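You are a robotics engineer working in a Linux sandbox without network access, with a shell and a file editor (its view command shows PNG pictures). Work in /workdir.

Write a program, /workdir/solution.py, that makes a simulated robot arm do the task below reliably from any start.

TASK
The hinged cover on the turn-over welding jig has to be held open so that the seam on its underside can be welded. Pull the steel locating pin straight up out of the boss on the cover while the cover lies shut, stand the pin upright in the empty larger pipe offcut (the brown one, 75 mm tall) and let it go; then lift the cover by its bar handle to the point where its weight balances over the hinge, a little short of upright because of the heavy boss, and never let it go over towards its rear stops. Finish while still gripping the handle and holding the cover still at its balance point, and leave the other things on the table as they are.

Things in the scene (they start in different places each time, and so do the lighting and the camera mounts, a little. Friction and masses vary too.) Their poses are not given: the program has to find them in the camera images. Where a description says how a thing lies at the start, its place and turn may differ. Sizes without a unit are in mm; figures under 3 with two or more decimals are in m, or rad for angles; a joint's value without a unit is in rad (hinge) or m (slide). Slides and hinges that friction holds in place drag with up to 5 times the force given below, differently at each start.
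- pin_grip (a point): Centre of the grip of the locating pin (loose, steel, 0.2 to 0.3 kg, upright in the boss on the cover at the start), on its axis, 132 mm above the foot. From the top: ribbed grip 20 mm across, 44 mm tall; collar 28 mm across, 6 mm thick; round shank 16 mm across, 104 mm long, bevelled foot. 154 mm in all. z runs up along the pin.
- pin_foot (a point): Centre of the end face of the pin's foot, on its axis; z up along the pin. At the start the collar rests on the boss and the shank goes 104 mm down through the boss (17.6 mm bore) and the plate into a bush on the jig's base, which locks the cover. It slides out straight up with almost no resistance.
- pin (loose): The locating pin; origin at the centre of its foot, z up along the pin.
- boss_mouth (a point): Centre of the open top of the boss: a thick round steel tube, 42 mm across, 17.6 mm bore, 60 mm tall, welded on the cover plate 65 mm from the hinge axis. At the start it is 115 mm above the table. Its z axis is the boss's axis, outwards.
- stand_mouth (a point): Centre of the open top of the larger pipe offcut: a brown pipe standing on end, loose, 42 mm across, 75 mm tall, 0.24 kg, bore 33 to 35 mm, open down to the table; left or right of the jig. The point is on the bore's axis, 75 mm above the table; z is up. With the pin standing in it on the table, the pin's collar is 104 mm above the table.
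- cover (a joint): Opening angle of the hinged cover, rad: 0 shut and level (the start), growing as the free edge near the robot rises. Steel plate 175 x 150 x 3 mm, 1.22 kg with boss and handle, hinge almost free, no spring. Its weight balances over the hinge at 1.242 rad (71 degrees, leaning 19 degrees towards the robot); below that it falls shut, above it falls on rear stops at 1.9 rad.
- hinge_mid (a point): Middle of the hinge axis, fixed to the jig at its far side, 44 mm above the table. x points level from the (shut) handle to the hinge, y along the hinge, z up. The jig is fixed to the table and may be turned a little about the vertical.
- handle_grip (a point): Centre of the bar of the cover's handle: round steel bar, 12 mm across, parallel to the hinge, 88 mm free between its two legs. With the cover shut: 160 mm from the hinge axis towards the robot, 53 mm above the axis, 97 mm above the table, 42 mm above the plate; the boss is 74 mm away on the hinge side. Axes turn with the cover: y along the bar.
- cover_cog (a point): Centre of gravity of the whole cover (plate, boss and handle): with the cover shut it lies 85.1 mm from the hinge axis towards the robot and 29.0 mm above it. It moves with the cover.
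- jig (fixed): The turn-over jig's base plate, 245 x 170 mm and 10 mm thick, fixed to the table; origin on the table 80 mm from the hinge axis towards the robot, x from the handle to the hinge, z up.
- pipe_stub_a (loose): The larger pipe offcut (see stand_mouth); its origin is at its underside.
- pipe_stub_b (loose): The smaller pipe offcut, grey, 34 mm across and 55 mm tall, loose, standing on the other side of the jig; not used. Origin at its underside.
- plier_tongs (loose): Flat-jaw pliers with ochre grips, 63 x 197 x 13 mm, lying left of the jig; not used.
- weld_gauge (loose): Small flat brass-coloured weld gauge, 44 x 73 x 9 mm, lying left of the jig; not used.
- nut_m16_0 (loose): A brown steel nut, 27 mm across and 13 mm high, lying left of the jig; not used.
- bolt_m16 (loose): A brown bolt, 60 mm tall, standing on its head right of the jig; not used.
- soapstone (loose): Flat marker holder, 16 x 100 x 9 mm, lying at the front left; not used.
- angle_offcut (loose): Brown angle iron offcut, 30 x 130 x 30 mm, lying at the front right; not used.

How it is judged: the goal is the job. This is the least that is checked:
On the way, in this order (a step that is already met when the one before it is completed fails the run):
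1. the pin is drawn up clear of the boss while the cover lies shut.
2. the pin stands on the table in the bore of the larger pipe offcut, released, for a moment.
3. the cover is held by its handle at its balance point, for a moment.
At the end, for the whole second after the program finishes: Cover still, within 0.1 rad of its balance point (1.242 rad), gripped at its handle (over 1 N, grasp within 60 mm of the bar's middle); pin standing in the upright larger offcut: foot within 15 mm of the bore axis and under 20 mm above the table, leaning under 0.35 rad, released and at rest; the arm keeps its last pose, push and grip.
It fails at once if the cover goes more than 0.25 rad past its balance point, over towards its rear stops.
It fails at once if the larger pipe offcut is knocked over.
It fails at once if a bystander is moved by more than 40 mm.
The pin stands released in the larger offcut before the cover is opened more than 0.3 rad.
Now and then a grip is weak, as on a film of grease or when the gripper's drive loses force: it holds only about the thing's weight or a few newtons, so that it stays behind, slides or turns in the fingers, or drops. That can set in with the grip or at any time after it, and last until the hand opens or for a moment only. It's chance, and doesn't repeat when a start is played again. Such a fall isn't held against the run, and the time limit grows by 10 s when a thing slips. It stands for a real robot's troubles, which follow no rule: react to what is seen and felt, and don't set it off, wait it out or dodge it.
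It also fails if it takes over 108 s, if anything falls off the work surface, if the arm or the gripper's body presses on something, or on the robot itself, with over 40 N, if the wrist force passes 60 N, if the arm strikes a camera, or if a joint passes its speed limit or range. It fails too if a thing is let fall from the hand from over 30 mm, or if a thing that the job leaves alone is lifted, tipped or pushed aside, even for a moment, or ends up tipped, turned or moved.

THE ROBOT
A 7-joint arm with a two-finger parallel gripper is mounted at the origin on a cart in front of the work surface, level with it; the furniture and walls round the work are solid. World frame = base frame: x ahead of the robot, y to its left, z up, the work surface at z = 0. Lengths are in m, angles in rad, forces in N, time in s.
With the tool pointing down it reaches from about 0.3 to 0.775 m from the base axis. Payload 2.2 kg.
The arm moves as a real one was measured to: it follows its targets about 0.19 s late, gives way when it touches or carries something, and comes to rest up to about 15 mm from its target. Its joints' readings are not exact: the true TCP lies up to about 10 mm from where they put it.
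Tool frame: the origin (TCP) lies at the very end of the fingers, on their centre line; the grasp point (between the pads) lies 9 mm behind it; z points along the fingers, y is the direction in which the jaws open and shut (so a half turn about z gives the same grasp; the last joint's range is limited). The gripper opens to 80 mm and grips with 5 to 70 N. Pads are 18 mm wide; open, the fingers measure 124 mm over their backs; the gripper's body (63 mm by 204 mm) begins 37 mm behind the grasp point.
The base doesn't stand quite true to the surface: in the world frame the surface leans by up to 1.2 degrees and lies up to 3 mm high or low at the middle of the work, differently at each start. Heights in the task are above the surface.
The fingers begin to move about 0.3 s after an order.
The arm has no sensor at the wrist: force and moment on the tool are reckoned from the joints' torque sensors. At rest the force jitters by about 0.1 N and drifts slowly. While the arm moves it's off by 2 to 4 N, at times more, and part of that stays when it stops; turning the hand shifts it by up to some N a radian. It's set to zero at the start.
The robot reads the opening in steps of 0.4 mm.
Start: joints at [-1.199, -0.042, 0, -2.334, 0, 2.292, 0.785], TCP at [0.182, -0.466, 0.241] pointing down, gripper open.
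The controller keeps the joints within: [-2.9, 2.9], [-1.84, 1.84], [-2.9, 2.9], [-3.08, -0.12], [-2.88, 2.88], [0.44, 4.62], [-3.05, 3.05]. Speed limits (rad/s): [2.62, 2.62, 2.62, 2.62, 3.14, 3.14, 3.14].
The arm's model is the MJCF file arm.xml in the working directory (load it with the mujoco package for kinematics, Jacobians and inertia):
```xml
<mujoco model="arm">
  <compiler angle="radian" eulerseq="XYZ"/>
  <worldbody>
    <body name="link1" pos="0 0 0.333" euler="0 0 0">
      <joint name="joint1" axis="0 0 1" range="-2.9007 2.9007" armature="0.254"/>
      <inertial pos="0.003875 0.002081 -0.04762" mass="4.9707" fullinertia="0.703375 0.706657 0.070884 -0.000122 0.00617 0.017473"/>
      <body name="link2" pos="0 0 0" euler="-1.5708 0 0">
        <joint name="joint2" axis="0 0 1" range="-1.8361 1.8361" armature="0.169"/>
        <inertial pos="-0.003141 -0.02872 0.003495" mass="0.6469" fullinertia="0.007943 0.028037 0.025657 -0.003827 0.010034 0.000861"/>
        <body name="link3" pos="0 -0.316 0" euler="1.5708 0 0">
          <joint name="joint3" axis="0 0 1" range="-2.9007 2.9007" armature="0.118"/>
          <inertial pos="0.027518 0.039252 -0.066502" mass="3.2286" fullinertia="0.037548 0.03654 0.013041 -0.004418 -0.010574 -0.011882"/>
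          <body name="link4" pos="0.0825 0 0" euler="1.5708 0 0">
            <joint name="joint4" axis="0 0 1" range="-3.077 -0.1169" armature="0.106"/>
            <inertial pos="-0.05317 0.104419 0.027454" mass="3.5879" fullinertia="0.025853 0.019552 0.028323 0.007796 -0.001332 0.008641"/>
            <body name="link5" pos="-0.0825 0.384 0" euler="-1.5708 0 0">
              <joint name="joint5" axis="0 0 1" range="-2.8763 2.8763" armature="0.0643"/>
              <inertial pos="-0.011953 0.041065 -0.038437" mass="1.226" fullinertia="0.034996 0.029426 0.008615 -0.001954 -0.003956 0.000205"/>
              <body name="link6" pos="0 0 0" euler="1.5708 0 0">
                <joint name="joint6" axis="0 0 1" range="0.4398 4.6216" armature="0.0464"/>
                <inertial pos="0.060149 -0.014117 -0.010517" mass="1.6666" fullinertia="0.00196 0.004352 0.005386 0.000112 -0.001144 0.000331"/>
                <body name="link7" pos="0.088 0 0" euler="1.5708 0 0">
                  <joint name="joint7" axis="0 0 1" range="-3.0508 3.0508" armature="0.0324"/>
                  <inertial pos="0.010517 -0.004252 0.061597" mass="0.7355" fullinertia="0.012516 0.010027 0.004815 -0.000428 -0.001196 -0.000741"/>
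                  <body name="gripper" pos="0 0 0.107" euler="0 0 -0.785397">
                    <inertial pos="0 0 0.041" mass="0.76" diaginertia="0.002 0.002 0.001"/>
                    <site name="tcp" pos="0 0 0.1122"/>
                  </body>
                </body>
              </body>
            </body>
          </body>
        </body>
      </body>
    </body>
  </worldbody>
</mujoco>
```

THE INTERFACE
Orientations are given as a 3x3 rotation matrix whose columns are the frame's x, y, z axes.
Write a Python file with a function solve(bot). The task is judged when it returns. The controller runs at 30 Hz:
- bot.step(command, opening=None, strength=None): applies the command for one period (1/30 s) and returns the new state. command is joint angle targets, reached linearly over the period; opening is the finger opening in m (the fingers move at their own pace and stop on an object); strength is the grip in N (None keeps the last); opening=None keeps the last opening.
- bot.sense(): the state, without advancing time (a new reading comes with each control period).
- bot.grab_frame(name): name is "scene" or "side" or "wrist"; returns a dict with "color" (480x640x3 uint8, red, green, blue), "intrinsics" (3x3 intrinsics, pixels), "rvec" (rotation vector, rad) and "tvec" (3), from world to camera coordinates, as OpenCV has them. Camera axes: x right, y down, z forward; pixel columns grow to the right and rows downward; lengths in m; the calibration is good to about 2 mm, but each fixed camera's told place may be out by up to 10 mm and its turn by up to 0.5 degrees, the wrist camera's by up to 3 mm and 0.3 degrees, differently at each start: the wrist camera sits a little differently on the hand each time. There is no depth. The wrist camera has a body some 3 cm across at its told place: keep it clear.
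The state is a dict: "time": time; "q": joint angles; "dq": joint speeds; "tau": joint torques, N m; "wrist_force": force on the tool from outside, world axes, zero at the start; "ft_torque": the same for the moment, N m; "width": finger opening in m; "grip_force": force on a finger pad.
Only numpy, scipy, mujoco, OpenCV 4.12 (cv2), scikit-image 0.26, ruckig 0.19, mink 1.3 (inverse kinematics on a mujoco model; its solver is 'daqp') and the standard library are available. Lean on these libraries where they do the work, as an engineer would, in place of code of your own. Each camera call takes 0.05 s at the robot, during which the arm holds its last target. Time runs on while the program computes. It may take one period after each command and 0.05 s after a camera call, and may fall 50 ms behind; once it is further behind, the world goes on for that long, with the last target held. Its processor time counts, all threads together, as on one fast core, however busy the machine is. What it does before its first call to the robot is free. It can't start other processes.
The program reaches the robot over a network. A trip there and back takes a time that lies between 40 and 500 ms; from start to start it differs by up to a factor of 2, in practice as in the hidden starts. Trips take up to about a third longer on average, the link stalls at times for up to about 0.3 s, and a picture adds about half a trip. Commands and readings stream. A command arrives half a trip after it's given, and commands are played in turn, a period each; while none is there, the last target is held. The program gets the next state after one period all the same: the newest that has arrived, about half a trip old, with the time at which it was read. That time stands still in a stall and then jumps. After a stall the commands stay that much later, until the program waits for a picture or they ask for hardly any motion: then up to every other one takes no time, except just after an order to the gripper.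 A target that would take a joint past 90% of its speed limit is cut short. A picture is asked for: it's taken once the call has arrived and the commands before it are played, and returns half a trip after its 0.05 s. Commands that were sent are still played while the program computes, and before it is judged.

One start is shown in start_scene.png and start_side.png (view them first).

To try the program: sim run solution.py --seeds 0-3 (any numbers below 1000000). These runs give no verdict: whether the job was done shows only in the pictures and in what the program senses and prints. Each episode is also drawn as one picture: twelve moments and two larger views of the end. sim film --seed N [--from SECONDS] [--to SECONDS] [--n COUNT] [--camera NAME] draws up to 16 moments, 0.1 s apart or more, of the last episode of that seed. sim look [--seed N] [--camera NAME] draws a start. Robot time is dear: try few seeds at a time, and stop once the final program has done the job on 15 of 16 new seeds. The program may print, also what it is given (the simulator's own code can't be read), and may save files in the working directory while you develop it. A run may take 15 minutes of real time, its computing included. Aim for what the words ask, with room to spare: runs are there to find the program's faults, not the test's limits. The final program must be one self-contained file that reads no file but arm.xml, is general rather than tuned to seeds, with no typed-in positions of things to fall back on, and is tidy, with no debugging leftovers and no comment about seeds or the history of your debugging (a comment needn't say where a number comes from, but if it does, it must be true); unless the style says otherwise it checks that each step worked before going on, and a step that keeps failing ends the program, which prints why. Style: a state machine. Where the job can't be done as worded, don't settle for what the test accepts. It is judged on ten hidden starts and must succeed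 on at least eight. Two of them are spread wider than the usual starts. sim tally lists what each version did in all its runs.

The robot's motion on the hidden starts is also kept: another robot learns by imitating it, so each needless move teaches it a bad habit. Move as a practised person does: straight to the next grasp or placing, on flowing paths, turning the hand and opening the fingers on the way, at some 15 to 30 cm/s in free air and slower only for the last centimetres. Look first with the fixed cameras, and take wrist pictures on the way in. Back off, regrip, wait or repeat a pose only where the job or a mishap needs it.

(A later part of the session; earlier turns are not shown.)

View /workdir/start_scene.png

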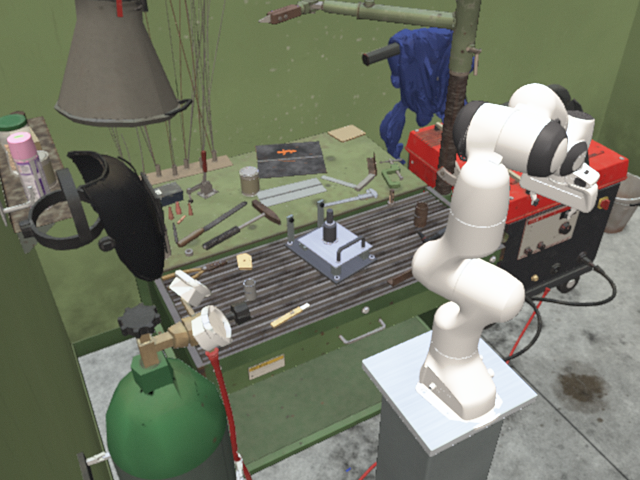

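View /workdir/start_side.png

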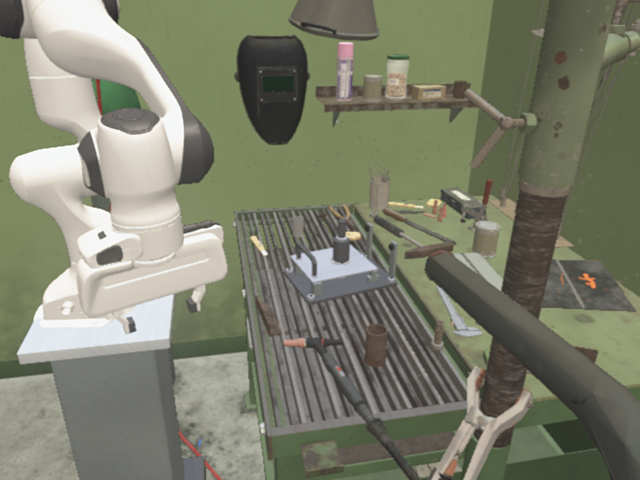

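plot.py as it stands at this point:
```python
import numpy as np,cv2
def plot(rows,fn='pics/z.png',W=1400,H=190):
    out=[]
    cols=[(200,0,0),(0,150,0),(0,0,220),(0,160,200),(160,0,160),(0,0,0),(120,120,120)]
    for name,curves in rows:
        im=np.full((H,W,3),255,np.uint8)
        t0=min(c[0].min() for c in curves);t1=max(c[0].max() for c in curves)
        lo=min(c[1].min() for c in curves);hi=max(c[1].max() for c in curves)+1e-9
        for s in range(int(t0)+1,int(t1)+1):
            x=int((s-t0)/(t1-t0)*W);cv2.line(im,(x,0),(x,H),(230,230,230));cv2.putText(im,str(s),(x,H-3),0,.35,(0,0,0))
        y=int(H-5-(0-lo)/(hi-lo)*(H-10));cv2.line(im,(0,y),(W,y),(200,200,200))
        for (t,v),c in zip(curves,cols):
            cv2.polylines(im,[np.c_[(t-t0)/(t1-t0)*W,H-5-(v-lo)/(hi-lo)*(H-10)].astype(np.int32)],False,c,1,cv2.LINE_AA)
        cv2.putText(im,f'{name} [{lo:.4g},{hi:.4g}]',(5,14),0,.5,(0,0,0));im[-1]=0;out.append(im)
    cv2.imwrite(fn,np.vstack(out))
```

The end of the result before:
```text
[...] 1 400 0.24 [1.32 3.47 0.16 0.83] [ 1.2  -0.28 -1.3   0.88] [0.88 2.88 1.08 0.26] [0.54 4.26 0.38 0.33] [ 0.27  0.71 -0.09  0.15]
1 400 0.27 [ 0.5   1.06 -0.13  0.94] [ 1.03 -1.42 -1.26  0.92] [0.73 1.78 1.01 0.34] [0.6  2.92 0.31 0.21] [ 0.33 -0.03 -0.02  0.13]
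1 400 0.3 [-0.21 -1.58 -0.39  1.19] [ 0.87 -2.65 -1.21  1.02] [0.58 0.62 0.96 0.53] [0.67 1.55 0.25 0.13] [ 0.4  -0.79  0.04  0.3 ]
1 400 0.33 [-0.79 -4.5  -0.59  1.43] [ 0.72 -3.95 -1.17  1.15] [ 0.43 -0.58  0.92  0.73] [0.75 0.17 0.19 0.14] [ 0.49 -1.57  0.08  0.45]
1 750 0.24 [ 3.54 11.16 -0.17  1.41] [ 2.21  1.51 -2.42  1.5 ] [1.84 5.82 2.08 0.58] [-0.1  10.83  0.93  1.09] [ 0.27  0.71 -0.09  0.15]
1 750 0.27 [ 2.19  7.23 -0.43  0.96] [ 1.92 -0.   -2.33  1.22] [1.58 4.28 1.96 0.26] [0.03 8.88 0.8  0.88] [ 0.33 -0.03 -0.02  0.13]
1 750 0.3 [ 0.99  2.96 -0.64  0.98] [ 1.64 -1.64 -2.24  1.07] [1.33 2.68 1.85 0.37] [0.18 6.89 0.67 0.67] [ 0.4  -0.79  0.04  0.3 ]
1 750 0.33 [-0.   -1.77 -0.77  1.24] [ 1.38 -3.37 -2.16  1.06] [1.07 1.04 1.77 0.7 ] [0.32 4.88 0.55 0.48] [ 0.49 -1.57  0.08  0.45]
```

```bash
cd /workdir; cat > part_arm.py <<'E'
# ---------------------------------------------------------------------------- arm

def pointing_down(yaw):
    return turn(Z, yaw) @ np.diag([1.0, -1.0, -1.0])


def difference(a, b):
    """Shift and turn, in world axes, that take frame b to frame a."""
    return np.r_[a.p - b.p, cv2.Rodrigues(a.R @ b.R.T)[0].ravel()]


class Kinematics:
    def __init__(self):
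        self.model = mujoco.MjModel.from_xml_path("arm.xml")
        self.config = mink.Configuration(self.model)
        self.tool = mink.FrameTask("tcp", "site", position_cost=1.0, orientation_cost=0.4)
        self.posture = mink.PostureTask(self.model, [0, 0, 0.002, 0, 0.002, 0, 0])
        self.posture.set_target(np.zeros(7))
        self.limits = [mink.ConfigurationLimit(self.model, min_distance_from_limits=0.08)]

    def forward(self, q):
        self.config.update(q)
        site = self.config.data.site("tcp")
        return Frame(site.xpos, site.xmat.reshape(3, 3))

    def inverse(self, pose, q, rounds=2):
        self.config.update(q)
        self.tool.set_target(
            mink.SE3.from_rotation_and_translation(mink.SO3.from_matrix(pose.R), pose.p))
        for _ in range(rounds):
            step = mink.solve_ik(self.config, [self.tool, self.posture], 1.0, "daqp",
                                 damping=1e-4, limits=self.limits)
            self.config.integrate_inplace(step / max(1.0, np.abs(step).max() / 0.4), 1.0)
        return self.config.q.copy()

    def jacobians(self, q):
        """World-axis Jacobians of the TCP and of the flange."""
        self.config.update(q)
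        tcp, flange = np.zeros((2, 6, 7))
        model, data = self.model, self.config.data
        mujoco.mj_jacSite(model, data, tcp[:3], tcp[3:], model.site("tcp").id)
        mujoco.mj_jacBody(model, data, flange[:3], flange[3:], model.body("gripper").id)
        return tcp, flange


def rounded(points, radii):
    """Dense points along a polyline whose corners are rounded over the given lengths."""
    path = [points[0]]
    u = np.linspace(0, 1, 15)[:, None]
    for i, radius in enumerate(radii, start=1):
        corner = points[i]
        share = 1.0 if i == len(radii) else 0.5
        a = corner + unit(path[-1] - corner) * min(radius, np.linalg.norm(path[-1] - corner))
        onward = points[i + 1] - corner
        b = corner + unit(onward) * min(2 * radius, share * np.linalg.norm(onward))
        path.extend((1 - u) ** 2 * a + 2 * u * (1 - u) * corner + u ** 2 * b)
    return np.array(path + [points[-1]])


def pace(lengths, limits, acceleration):
    """Smooth progress along a path, one length per period, under speed limits along it."""
    gaps = np.diff(lengths)
    v = np.r_[0, limits[1:-1], 0]
    for i in range(len(gaps)):
        v[i + 1] = min(v[i + 1], np.sqrt(v[i] ** 2 + 2 * acceleration * gaps[i]))
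    for i in reversed(range(len(gaps))):
        v[i] = min(v[i], np.sqrt(v[i + 1] ** 2 + 2 * acceleration * gaps[i]))
    times = np.r_[0, np.cumsum(2 * gaps / (v[1:] + v[:-1]))]
    progress = np.interp(np.arange(-2 * DT, times[-1] + 4 * DT, DT), times, lengths)
    return uniform_filter1d(progress, 7, mode="nearest")


class Arm:
    """Makes the soft, late arm follow tool poses, offsetting its friction and its sag."""

    # Approximate values, fitted to the arm's recorded motion.
    JOINT_STIFFNESS = np.diag([40.0, 30, 50, 25, 35, 25, 10])
    FLANGE_STIFFNESS = np.diag([400.0, 400, 400, 15, 15, 15])
    FRICTION = np.array([0.5, 0.8, 0.5, 0.7, 0.55, 0.55, 0.27])
    LAG = 0.19
    TRIM_LIMIT = np.array([0.02, 0.02, 0.025, 0.07, 0.07, 0.07])
    MAX_JOINT_SPEED, MAX_TURN_RATE = 1.9, 1.1

    def __init__(self, bot):
        self.kin = Kinematics()
        self.bot = bot
        self.state = bot.sense()
        self.q = np.array(self.state["q"])
        self.command = self.q.copy()
        self.target = self.pose = self.kin.forward(self.q)
        self.trim = np.zeros(6)
        self.sliding = np.zeros(7)
        self.trip = 0.25
        self.sent = deque(maxlen=45)
        self.forces = deque([np.zeros(3)], maxlen=6)
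        self.order = {}

    @property
    def width(self):
        return self.state["width"]

    @property
    def force(self):
        return np.mean(self.forces, axis=0)

    @property
    def delay(self):
        """Time from a command to the reading that shows its effect."""
        return self.trip + self.LAG

    def look(self, camera):
        view = View(self.bot.grab_frame(camera))
        self.state = self.bot.sense()
        self.pose = self.kin.forward(self.state["q"])
        self.sent.extend([(self.target, self.trim, 0.0)] * int(1.5 * self.trip / DT))
        return view

    def look_fixed(self):
        """Pictures from both fixed cameras; the second one also times the link."""
        scene = self.look("scene")
        asked = self.state["time"]
        side = self.look("side")
        self.trip = np.clip((self.state["time"] - asked - 0.05) / 1.5, 0.04, 0.55)
        return [scene, side]

    def fingers(self, opening, strength=None):
        """Orders the fingers with the next command."""
        self.order = {"opening": opening, "strength": strength}

    def step(self, target, yielding=None):
        """One period towards a pose. Errors along `yielding` are left to the contact."""
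        q = self.kin.inverse(target, self.q)
        self.sliding = np.clip(self.sliding + (q - self.q) / 0.004, -1, 1)
        tcp, flange = self.kin.jacobians(q)
        stiffness = self.JOINT_STIFFNESS + flange.T @ self.FLANGE_STIFFNESS @ flange
        wanted = (q + np.linalg.solve(stiffness, self.FRICTION * self.sliding)
                  + tcp.T @ np.linalg.solve(tcp @ tcp.T + 1e-3 * np.eye(6), self.trim))
        low, high = self.kin.model.jnt_range.T
        change = np.clip(wanted, low + 0.04, high - 0.04) - self.command
        self.command = self.command + change / max(1, np.abs(change).max() / DT / self.MAX_JOINT_SPEED)
        self.sent.append((target, self.trim, np.linalg.norm(target.p - self.target.p) / DT))
        self.q, self.target = q, target

        before = self.state["time"]
        self.state = self.bot.step(self.command, **self.order)
        self.order = {}
        if self.state["time"] > before:
            self.pose = self.kin.forward(self.state["q"])
            self.forces.append(self.state["wrist_force"])
            self.update_trim(yielding)
        LOG.append((self.state, target.p, target.R, self.pose.p, self.pose.R, self.trim, self.command))  #DEV

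    def update_trim(self, yielding):
        """Compares the reading with the nearest of the targets that it can stem from."""
        sent = list(self.sent)[::-1]
        age = int(self.delay / DT)
        candidates = sent[max(age - 4, 0):age + 8]
        if not candidates:
            return
        target, trim, speed = min(candidates, key=lambda c: np.linalg.norm(c[0].p - self.pose.p))
        change = difference(target, self.pose) + trim - self.trim
        if yielding is not None:
            change[:3] -= yielding * (change[:3] @ yielding)
        rate = 3.0 / (1 + (speed / 0.15) ** 2)
        self.trim = np.clip(self.trim + rate * DT * change, -self.TRIM_LIMIT, self.TRIM_LIMIT)

    def follow(self, poses, stop=None, yielding=None):
        """Plays the poses; returns False if `stop` ended that early."""
        for pose in poses:
            self.step(pose, yielding(pose) if yielding else None)
            if stop and stop():
                self.brake()
                return False
        return True

    def brake(self):
        stride = self.target.p - self.sent[-2][0].p
        for share in (0.75, 0.5, 0.25):
            self.step(Frame(self.target.p + share * stride, self.target.R))

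    def move(self, goal, via=(), speed=0.28, gentle_start=0.0, gentle_end=0.0, gentle=0.06,
             turning=(0.0, 1.0), stop=None, yielding=None):
        """One flowing move past the (point, rounding) pairs in `via`.

        The first and last lengths given go at the `gentle` speed, and the hand turns over
        the share `turning` of the way.
        """
        path = rounded([self.target.p] + [p for p, _ in via] + [goal.p], [r for _, r in via])
        along = np.r_[0, np.cumsum(np.linalg.norm(np.diff(path, axis=0), axis=1) + 1e-7)]
        lengths = np.linspace(0, along[-1], 150)

        def turned(length):
            return smoothstep((length / along[-1] - turning[0]) / (turning[1] - turning[0]))

        angle = np.linalg.norm(difference(goal, self.target)[3:])
        limits = np.where((lengths < gentle_start) | (lengths > along[-1] - gentle_end), gentle, speed)
        limits = np.minimum(limits, self.MAX_TURN_RATE
                            / (angle * np.gradient(turned(lengths), lengths[1]) + 1e-9))
        progress = pace(lengths, limits, 0.7)
        places = np.array([np.interp(progress, along, axis) for axis in path.T]).T
        turns = Slerp([0, 1], Rotation.from_matrix([self.target.R, goal.R]))(turned(progress))
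        return self.follow(map(Frame, places, turns.as_matrix()), stop, yielding)

    def wait(self, seconds, until=None, yielding=None):
        """Holds the target; returns True as soon as `until` is met."""
        for _ in range(int(seconds / DT)):
            if until and until():
                return True
            self.step(self.target, yielding)
        return False

    def grip(self, strength):
        """Shuts the fingers and returns the width at which they stop."""
        start, widths = self.width, deque(maxlen=3)

        def stopped():
            widths.append(self.width)
            squeezing = self.state["grip_force"] > 0.5 * strength and np.ptp(widths) < 0.001
            return self.width < min(start - 0.003, 0.003) or (self.width < start - 0.003 and squeezing)

        self.fingers(0.0, strength)
        self.wait(0.3 + self.trip)
        self.wait(1.2, stopped, yielding=self.target.R[:, 1])
        return self.width


E
cat > part_job.py <<'E'
# ---------------------------------------------------------------------------- the job

class GiveUp(Exception):
    """A step keeps failing."""


class Job:
    """The state machine: each state does one step, checks it and returns the next state."""

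    TRIES = 4
    PIN_OPENING, PIN_STRENGTH, PIN_TIP_HEIGHT = 0.050, 60.0, 0.122
    BAR_OPENING, BAR_STRENGTH, BAR_DEPTH = 0.044, 40.0, 0.012
    LOOK_HEIGHT = 0.23
    DRAW_HEIGHT = 0.155

    def __init__(self, bot):
        self.arm = Arm(bot)
        self.failures = {}
        self.jig = None      # frame of the jig
        self.side = None     # which way along the hinge the tool's x axis points: 1 or -1
        self.pipes = []      # places of the pipe's mouth, the likeliest first
        self.held = None     # frame of the gripped pin in the tool's frame

    def run(self):
        state = self.survey
        try:
            while state:
                print(f"{self.arm.state['time']:.2f} {state.__name__} w={self.arm.width:.4f} g={self.arm.state['grip_force']:.1f} err", 1e3 * difference(self.arm.pose, self.arm.target))  #DEV
                MARKS.append((len(LOG), state.__name__))  #DEV
                state = state()
        except GiveUp as reason:
            print(f"Giving up: {reason}.")

    def retry(self, reason, state):
        self.failures[reason] = self.failures.get(reason, 0) + 1
        if self.failures[reason] >= self.TRIES:
            raise GiveUp(reason)
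        print(f"Trying again: {reason}.")
        return state

    # Poses

    def upright_hand(self):
        return self.jig.R @ pointing_down(self.side * np.pi / 2)

    def handle_pose(self, angle, back=0.0):
        """The tool on the bar with the cover at `angle`, or `back` short of it.

        The hand leans towards the robot at first and turns with the cover as far as its
        reach allows, so that the bar hardly rolls between the pads.
        """
        bar = self.jig(HINGE + turn(Y, angle) @ (HANDLE - HINGE))
        first = -0.5
        last = np.clip((0.72 - np.linalg.norm(self.jig.p[:2])) / 0.22, -0.1, 0.22)
        lean = first + (last - first) * np.sin(np.pi / 2 * angle / BALANCE)
        R = turn(self.jig.R[:, 1], lean) @ self.upright_hand()
        return Frame(bar + (self.BAR_DEPTH - back) * R[:, 2], R)

    def choose_side(self):
        """Of the two half turns of the hand, the nearer one that leaves the wrist room."""
        kin = self.arm.kin
        nearer = np.sign(self.arm.pose.R[:, 0] @ self.jig.R[:, 1])
        self.side = nearer
        q = self.arm.q
        for angle in (BALANCE, 0.5 * BALANCE, 0.0):
            q = kin.inverse(self.handle_pose(angle), q, rounds=20)
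            if abs(q[6]) > kin.model.jnt_range[6, 1] - 0.2:
                self.side = -nearer

    def hand_over(self, place):
        """The upright hand, turned only as far as the last joint needs it at that place."""
        yaw = heading(self.upright_hand())
        last_joint = np.arctan2(place[1], place[0]) + np.pi / 4 - yaw
        return turn(Z, last_joint - np.clip(last_joint, -2.7, 2.7)) @ self.upright_hand()

    def holds(self, radius):
        return abs(self.arm.width - 2 * radius) < 0.004

    def pin_lost(self):
        return not self.holds(GRIP_RADIUS)

    # States

    def survey(self):
        views = self.arm.look_fixed()
        self.jig, match = find_jig(views)
        if match < 0.5:
            return self.retry("the fixed cameras don't show the jig", self.survey)
        self.pipes = find_pipes(views, self.jig)
        self.choose_side()
        print("   jig", self.jig.p, heading(self.jig.R), match, self.side, self.arm.trip)  #DEV
        return self.approach_pin

    def approach_pin(self):
        arm = self.arm
        above = self.jig(BOSS_MOUTH * [1, 1, 0] + self.LOOK_HEIGHT * Z)
        arm.fingers(self.PIN_OPENING)
        arm.move(Frame(above, self.upright_hand()))
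        jig, share = refine_jig(arm.look("wrist"), self.jig)
        print("   jig", jig.p, Rotation.from_matrix(jig.R).as_rotvec(), share)  #DEV
        if share < 0.4:
            return self.retry("the wrist camera doesn't show the shut cover", self.approach_pin)
        self.jig = jig
        return self.grip_pin

    def grip_pin(self):
        arm = self.arm
        pin = Frame(self.jig(SEATED_FOOT), self.jig.R)
        arm.move(Frame(pin(self.PIN_TIP_HEIGHT * Z), self.upright_hand()),
                 via=[(pin((PIN_LENGTH + 0.025) * Z), 0.02)], speed=0.18, gentle_end=0.02)
        arm.grip(self.PIN_STRENGTH)
        if self.pin_lost():
            return self.retry("the fingers missed the pin", self.approach_pin)
        self.held = Frame(arm.pose.local(pin.p), arm.pose.R.T @ pin.R)
        self.held.p[1] -= self.held(self.PIN_TIP_HEIGHT * Z)[1]
        return self.draw_pin

    def draw_pin(self):
        arm = self.arm
        mouth = self.pipes[0]
        top = arm.target.p + self.DRAW_HEIGHT * self.jig.R[:, 2]
        hover = Frame(mouth + (self.PIN_TIP_HEIGHT + 0.055) * Z, self.hand_over(mouth))
        if not arm.move(hover, via=[(top, 0.03)], gentle_start=SHANK_LENGTH, gentle=0.13,
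                        turning=(0.45, 1.0), stop=self.pin_lost):
            return self.retry("the pin slipped out of the fingers", self.approach_pin)
        return self.sight_pipe

    def sight_pipe(self):
        view = self.arm.look("wrist")
        mouth, share = refine_pipe(view, self.pipes[0])
        print("   mouth", mouth, share, self.held.p)  #DEV
        EXTRA.append((len(PICS) - 1, self.pipes[0], self.held.p, self.held.R, self.jig.p, self.jig.R))  #DEV
        self.pipes[0] = mouth
        return self.stand_pin

    def stand_pin(self):
        arm, mouth = self.arm, self.pipes[0]
        up = self.jig.R[:, 2]
        R = arm.target.R
        R = turn(np.cross(R @ self.held.R[:, 2], up), 1.0) @ R
        hand = mouth - R @ self.held.p
        floor = hand - PIPE_HEIGHT * up
        arm.move(Frame(floor - 0.005 * up, R), via=[(hand + 0.025 * up, 0.015)], speed=0.13,
                 gentle_end=0.02, gentle=0.05, turning=(0, 0.3), yielding=lambda pose: up)
        arm.wait(arm.delay, yielding=up)
        return self.release_pin

    def release_pin(self):
        arm = self.arm
        arm.fingers(0.07)
        arm.wait(1.5, lambda: arm.width > 0.026, yielding=Z)
        return self.grip_handle

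    def grip_handle(self):
        arm = self.arm
        clear = arm.target.p + 0.085 * Z
        arm.move(self.handle_pose(0), via=[(clear, 0.04), (self.handle_pose(0, 0.085).p, 0.05)],
                 gentle_end=0.025, turning=(0.15, 0.85))
        print("   pre", 1e3 * difference(arm.pose, arm.target))  #DEV
        arm.grip(self.BAR_STRENGTH)
        return self.lift_cover

    def lift_cover(self):
        arm = self.arm
        angles = np.linspace(0, BALANCE, 100)
        angles = pace(angles, np.where(angles > BALANCE - 0.15, 0.35, 0.85), 2.0)

        def radial(pose):
            return unit(pose(-self.BAR_DEPTH * Z) - self.jig(HINGE))

        arm.follow(map(self.handle_pose, angles), yielding=radial)
        for _ in range(4):
            arm.wait(0.4, yielding=Z)
            b = self.jig.local(arm.pose(-self.BAR_DEPTH * Z)) - HINGE
            print("   bar", b, np.arctan2(b[2], -b[0]) - 0.32, arm.width)
        arm.look("wrist"); arm.look("side")
        return None


def solve(bot):
    Job(bot).run()
E
cat > part_dev.py <<'E'

import pickle, traceback
np.set_printoptions(precision=4, suppress=True, linewidth=170)
LOG, PICS, MARKS, EXTRA = [], [], [], []
_solve = solve
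class Spy:
    def __init__(s, b): s.b = b
    def sense(s): return s.b.sense()
    def step(s, *a, **k): return s.b.step(*a, **k)
    def grab_frame(s, n):
        f = s.b.grab_frame(n); PICS.append((n, f, s.b.sense(), len(LOG))); return f
#INJECT
def solve(bot):
    try: _solve(Spy(bot))
    except Exception: print(traceback.format_exc())
    k = int(PICS[0][1]['color'].sum()); print('END', bot.sense()['time'], 'ID', k)
    pickle.dump((LOG, PICS, MARKS, EXTRA), open(f'data/r_{k}.pkl', 'wb'))
E
cat > go.sh <<'E'
#!/bin/bash
# usage: go.sh seeds [inject-file]
cd /workdir
cat part_head.py part_vision.py part_arm.py part_job.py | grep -v '#DEV' > solution.py
cat part_head.py part_vision.py part_arm.py part_job.py part_dev.py > dev.py
[ -n "$2" ] && sed -i "/#INJECT/r $2" dev.py
[ -z "$1" ] && exit
sim run dev.py --seeds $1 > o.txt; cat o.txt
python - <<'P'
import re,os
for s,k in re.findall(r'seed (\d+): .*?ID (\d+)',open('o.txt').read(),re.S): os.rename(f'data/r_{k}.pkl',f'data/run_{s}.pkl')
P
E
chmod +x go.sh; sed -i '1s|.*|#!/usr/bin/env bash|' go.sh; ./go.sh 0-1
```

```text
seed 0: ran (20.98 s, 0.06 s of it while the program computed)
  peaks (forces smoothed over 0.04 s; joint_speed as a share of its limit): {'wrist_N': 48.64, 'joint_speed': 0.73}
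  printed:
    0.00 survey w=0.0803 g=0.0 err [0. 0. 0. 0. 0. 0.]
       pipe [ 0.54  -0.335  0.075] 0.115169205
       pipe [0.635 0.275 0.075] 0.046508107
       pipe [ 0.57  -0.27   0.075] 0.029543823
       jig [ 0.6428 -0.0496  0.    ] -0.25 0.82799584 -1.0 0.17780000000000004
    0.55 approach_pin w=0.0803 g=0.0 err [-0.0004 -0.0021  0.0002  0.      0.      0.    ]
       jig [ 0.6545 -0.056   0.0068] [-0.0049 -0.0074 -0.2407] 0.7083333333333334
    3.65 grip_pin w=0.0499 g=0.0 err [-0.7267  0.6893 -3.2042  0.6402  0.0109 -3.9846]
    5.75 draw_pin w=0.0191 g=60.0 err [ 0.5768  0.0819 -0.1891  0.0432  0.3061 -0.1045]
    8.32 sight_pipe w=0.0191 g=60.0 err [-1.9333 25.2732  0.0017  3.012   1.7716 -3.8851]
       rim 0.9579315 0.55
       mouth [ 0.5471 -0.3388  0.0786] 0.55 [ 0.0002 -0.      0.1218]
    8.64 stand_pin w=0.0191 g=60.0 err [-1.6421 -0.4983 -5.2761  3.8244 -3.0808 -2.7116]
    10.62 release_pin w=0.0191 g=60.0 err [ 0.0667 -0.1266  4.9341 -1.685  -2.7385 -0.5625]
    11.30 grip_handle w=0.0265 g=0.0 err [ 0.196  -0.0403  4.5499 -1.6503 -3.0611 -0.1773]
       pre [  1.7238 -31.0327 120.4158 -34.1802 -91.4206  13.3412]
    15.00 lift_cover w=0.0242 g=32.9 err [-10.2522  10.0677 -30.0698  20.6942  57.7364  -0.7548]
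       bar [-0.019  -0.0007  0.1579] 1.1309805000597188 0.00039
       bar [-0.0108 -0.0009  0.1587] 1.1830450816260873 0.00039
       bar [-0.0035 -0.0007  0.1588] 1.2287453693959907 0.00039
       bar [ 0.0009 -0.0006  0.1586] 1.2564411316269077 0.00039
    END 19.5917 ID 94975891
seed 1: ran (20.52 s, 0.07 s of it while the program computed)
  peaks (forces smoothed over 0.04 s; joint_speed as a share of its limit): {'wrist_N': 20.09, 'joint_speed': 0.62}
  printed:
    0.00 survey w=0.0803 g=0.0 err [0. 0. 0. 0. 0. 0.]
       pipe [0.545 0.235 0.075] 0.11831021
       pipe [ 0.375 -0.185  0.075] 0.03934217
       pipe [ 0.365 -0.115  0.075] 0.034039196
       jig [0.6518 0.0694 0.    ] 0.19999999999999996 0.7824937 -1.0 0.18333333333333335
    0.56 approach_pin w=0.0803 g=0.0 err [ 0.0012 -0.0035  0.004  -0.0118 -0.0051 -0.0022]
       jig [0.6526 0.0633 0.0023] [-0.0124  0.009   0.2252] 0.7916666666666666
    3.92 grip_pin w=0.0499 g=0.0 err [-1.1284 -0.5143 -3.5079 -0.3811  0.4398 -1.4381]
    6.05 draw_pin w=0.0191 g=60.0 err [-1.5175 -0.6796 -0.3982 -1.3775  2.5559  0.4772]
    8.21 sight_pipe w=0.0191 g=60.0 err [  5.2913 -22.193    1.9423   4.5577   0.7623   6.182 ]
       rim 0.9103031 0.7125
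       mouth [0.5453 0.2263 0.0779] 0.7125 [-0.0004 -0.0003  0.1216]
    8.57 stand_pin w=0.0191 g=60.0 err [-1.3797  2.1168 -4.0336  1.8496  1.6199  2.9558]
    10.57 release_pin w=0.0191 g=60.0 err [ 0.8102 -0.0142  5.512   0.3997 -6.1364  0.859 ]
    11.20 grip_handle w=0.0281 g=0.0 err [ 0.4579  0.0003  4.5156  0.9781 -4.2131  0.3199]
       pre [-14.363   -2.8645  59.5511  23.8091  29.7323   0.1723]
    14.54 lift_cover w=0.0019 g=4.8 err [  3.3874  -0.5882  -8.3836 -15.0153  -8.4367   1.1784]
       bar [-0.0081  0.003   0.1575] 1.1993675645202933 0.00039
       bar [-0.007   0.003   0.1575] 1.2062939848637921 0.00039
       bar [-0.0035  0.0029  0.1575] 1.2288568060299758 0.00039
       bar [-0.0006  0.0028  0.1574] 1.2470803929482066 0.00039
    END 19.125 ID 103683731
seed 0 drawn, picture: /workdir/pics/film_14_0.png
seed 1 drawn, picture: /workdir/pics/film_14_1.png
2 run
```

View /workdir/pics/film_14_0.png

```bash
cd /workdir; cat > pl.py <<'E'
import pickle,sys,numpy as np,cv2
from plot import plot
L,P,Mk,E=pickle.load(open(f'data/run_{sys.argv[1]}.pkl','rb'))
t=np.array([l[0]['time'] for l in L]);g=lambda k:np.array([l[0][k] for l in L]);c=lambda i:np.array([l[i] for l in L])
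m=(t>float(sys.argv[2]))&(t<float(sys.argv[3])) if len(sys.argv)>2 else t>0
r=lambda n,*A:(n,[(t[m],a[m]) for a in A])
plot([r('xyz'[i],c(1)[:,i],c(3)[:,i]) for i in range(3)]+[r('trim',*c(5).T[:3]),r('F',*g('wrist_force').T),r('w,g',g('width')*1e3,g('grip_force')),r('q',*g('q').T),r('dq',*g('dq').T)],H=170)
im=[p[1]['color'] for p in P[2:]]
if len(im)%2: im.append(im[0]*0)
cv2.imwrite('pics/w.png',np.vstack([np.hstack(im[i:i+2]) for i in range(0,len(im),2)])[...,::-1])
E
python pl.py 0
```

View /workdir/pics/z.png

View /workdir/pics/w.png

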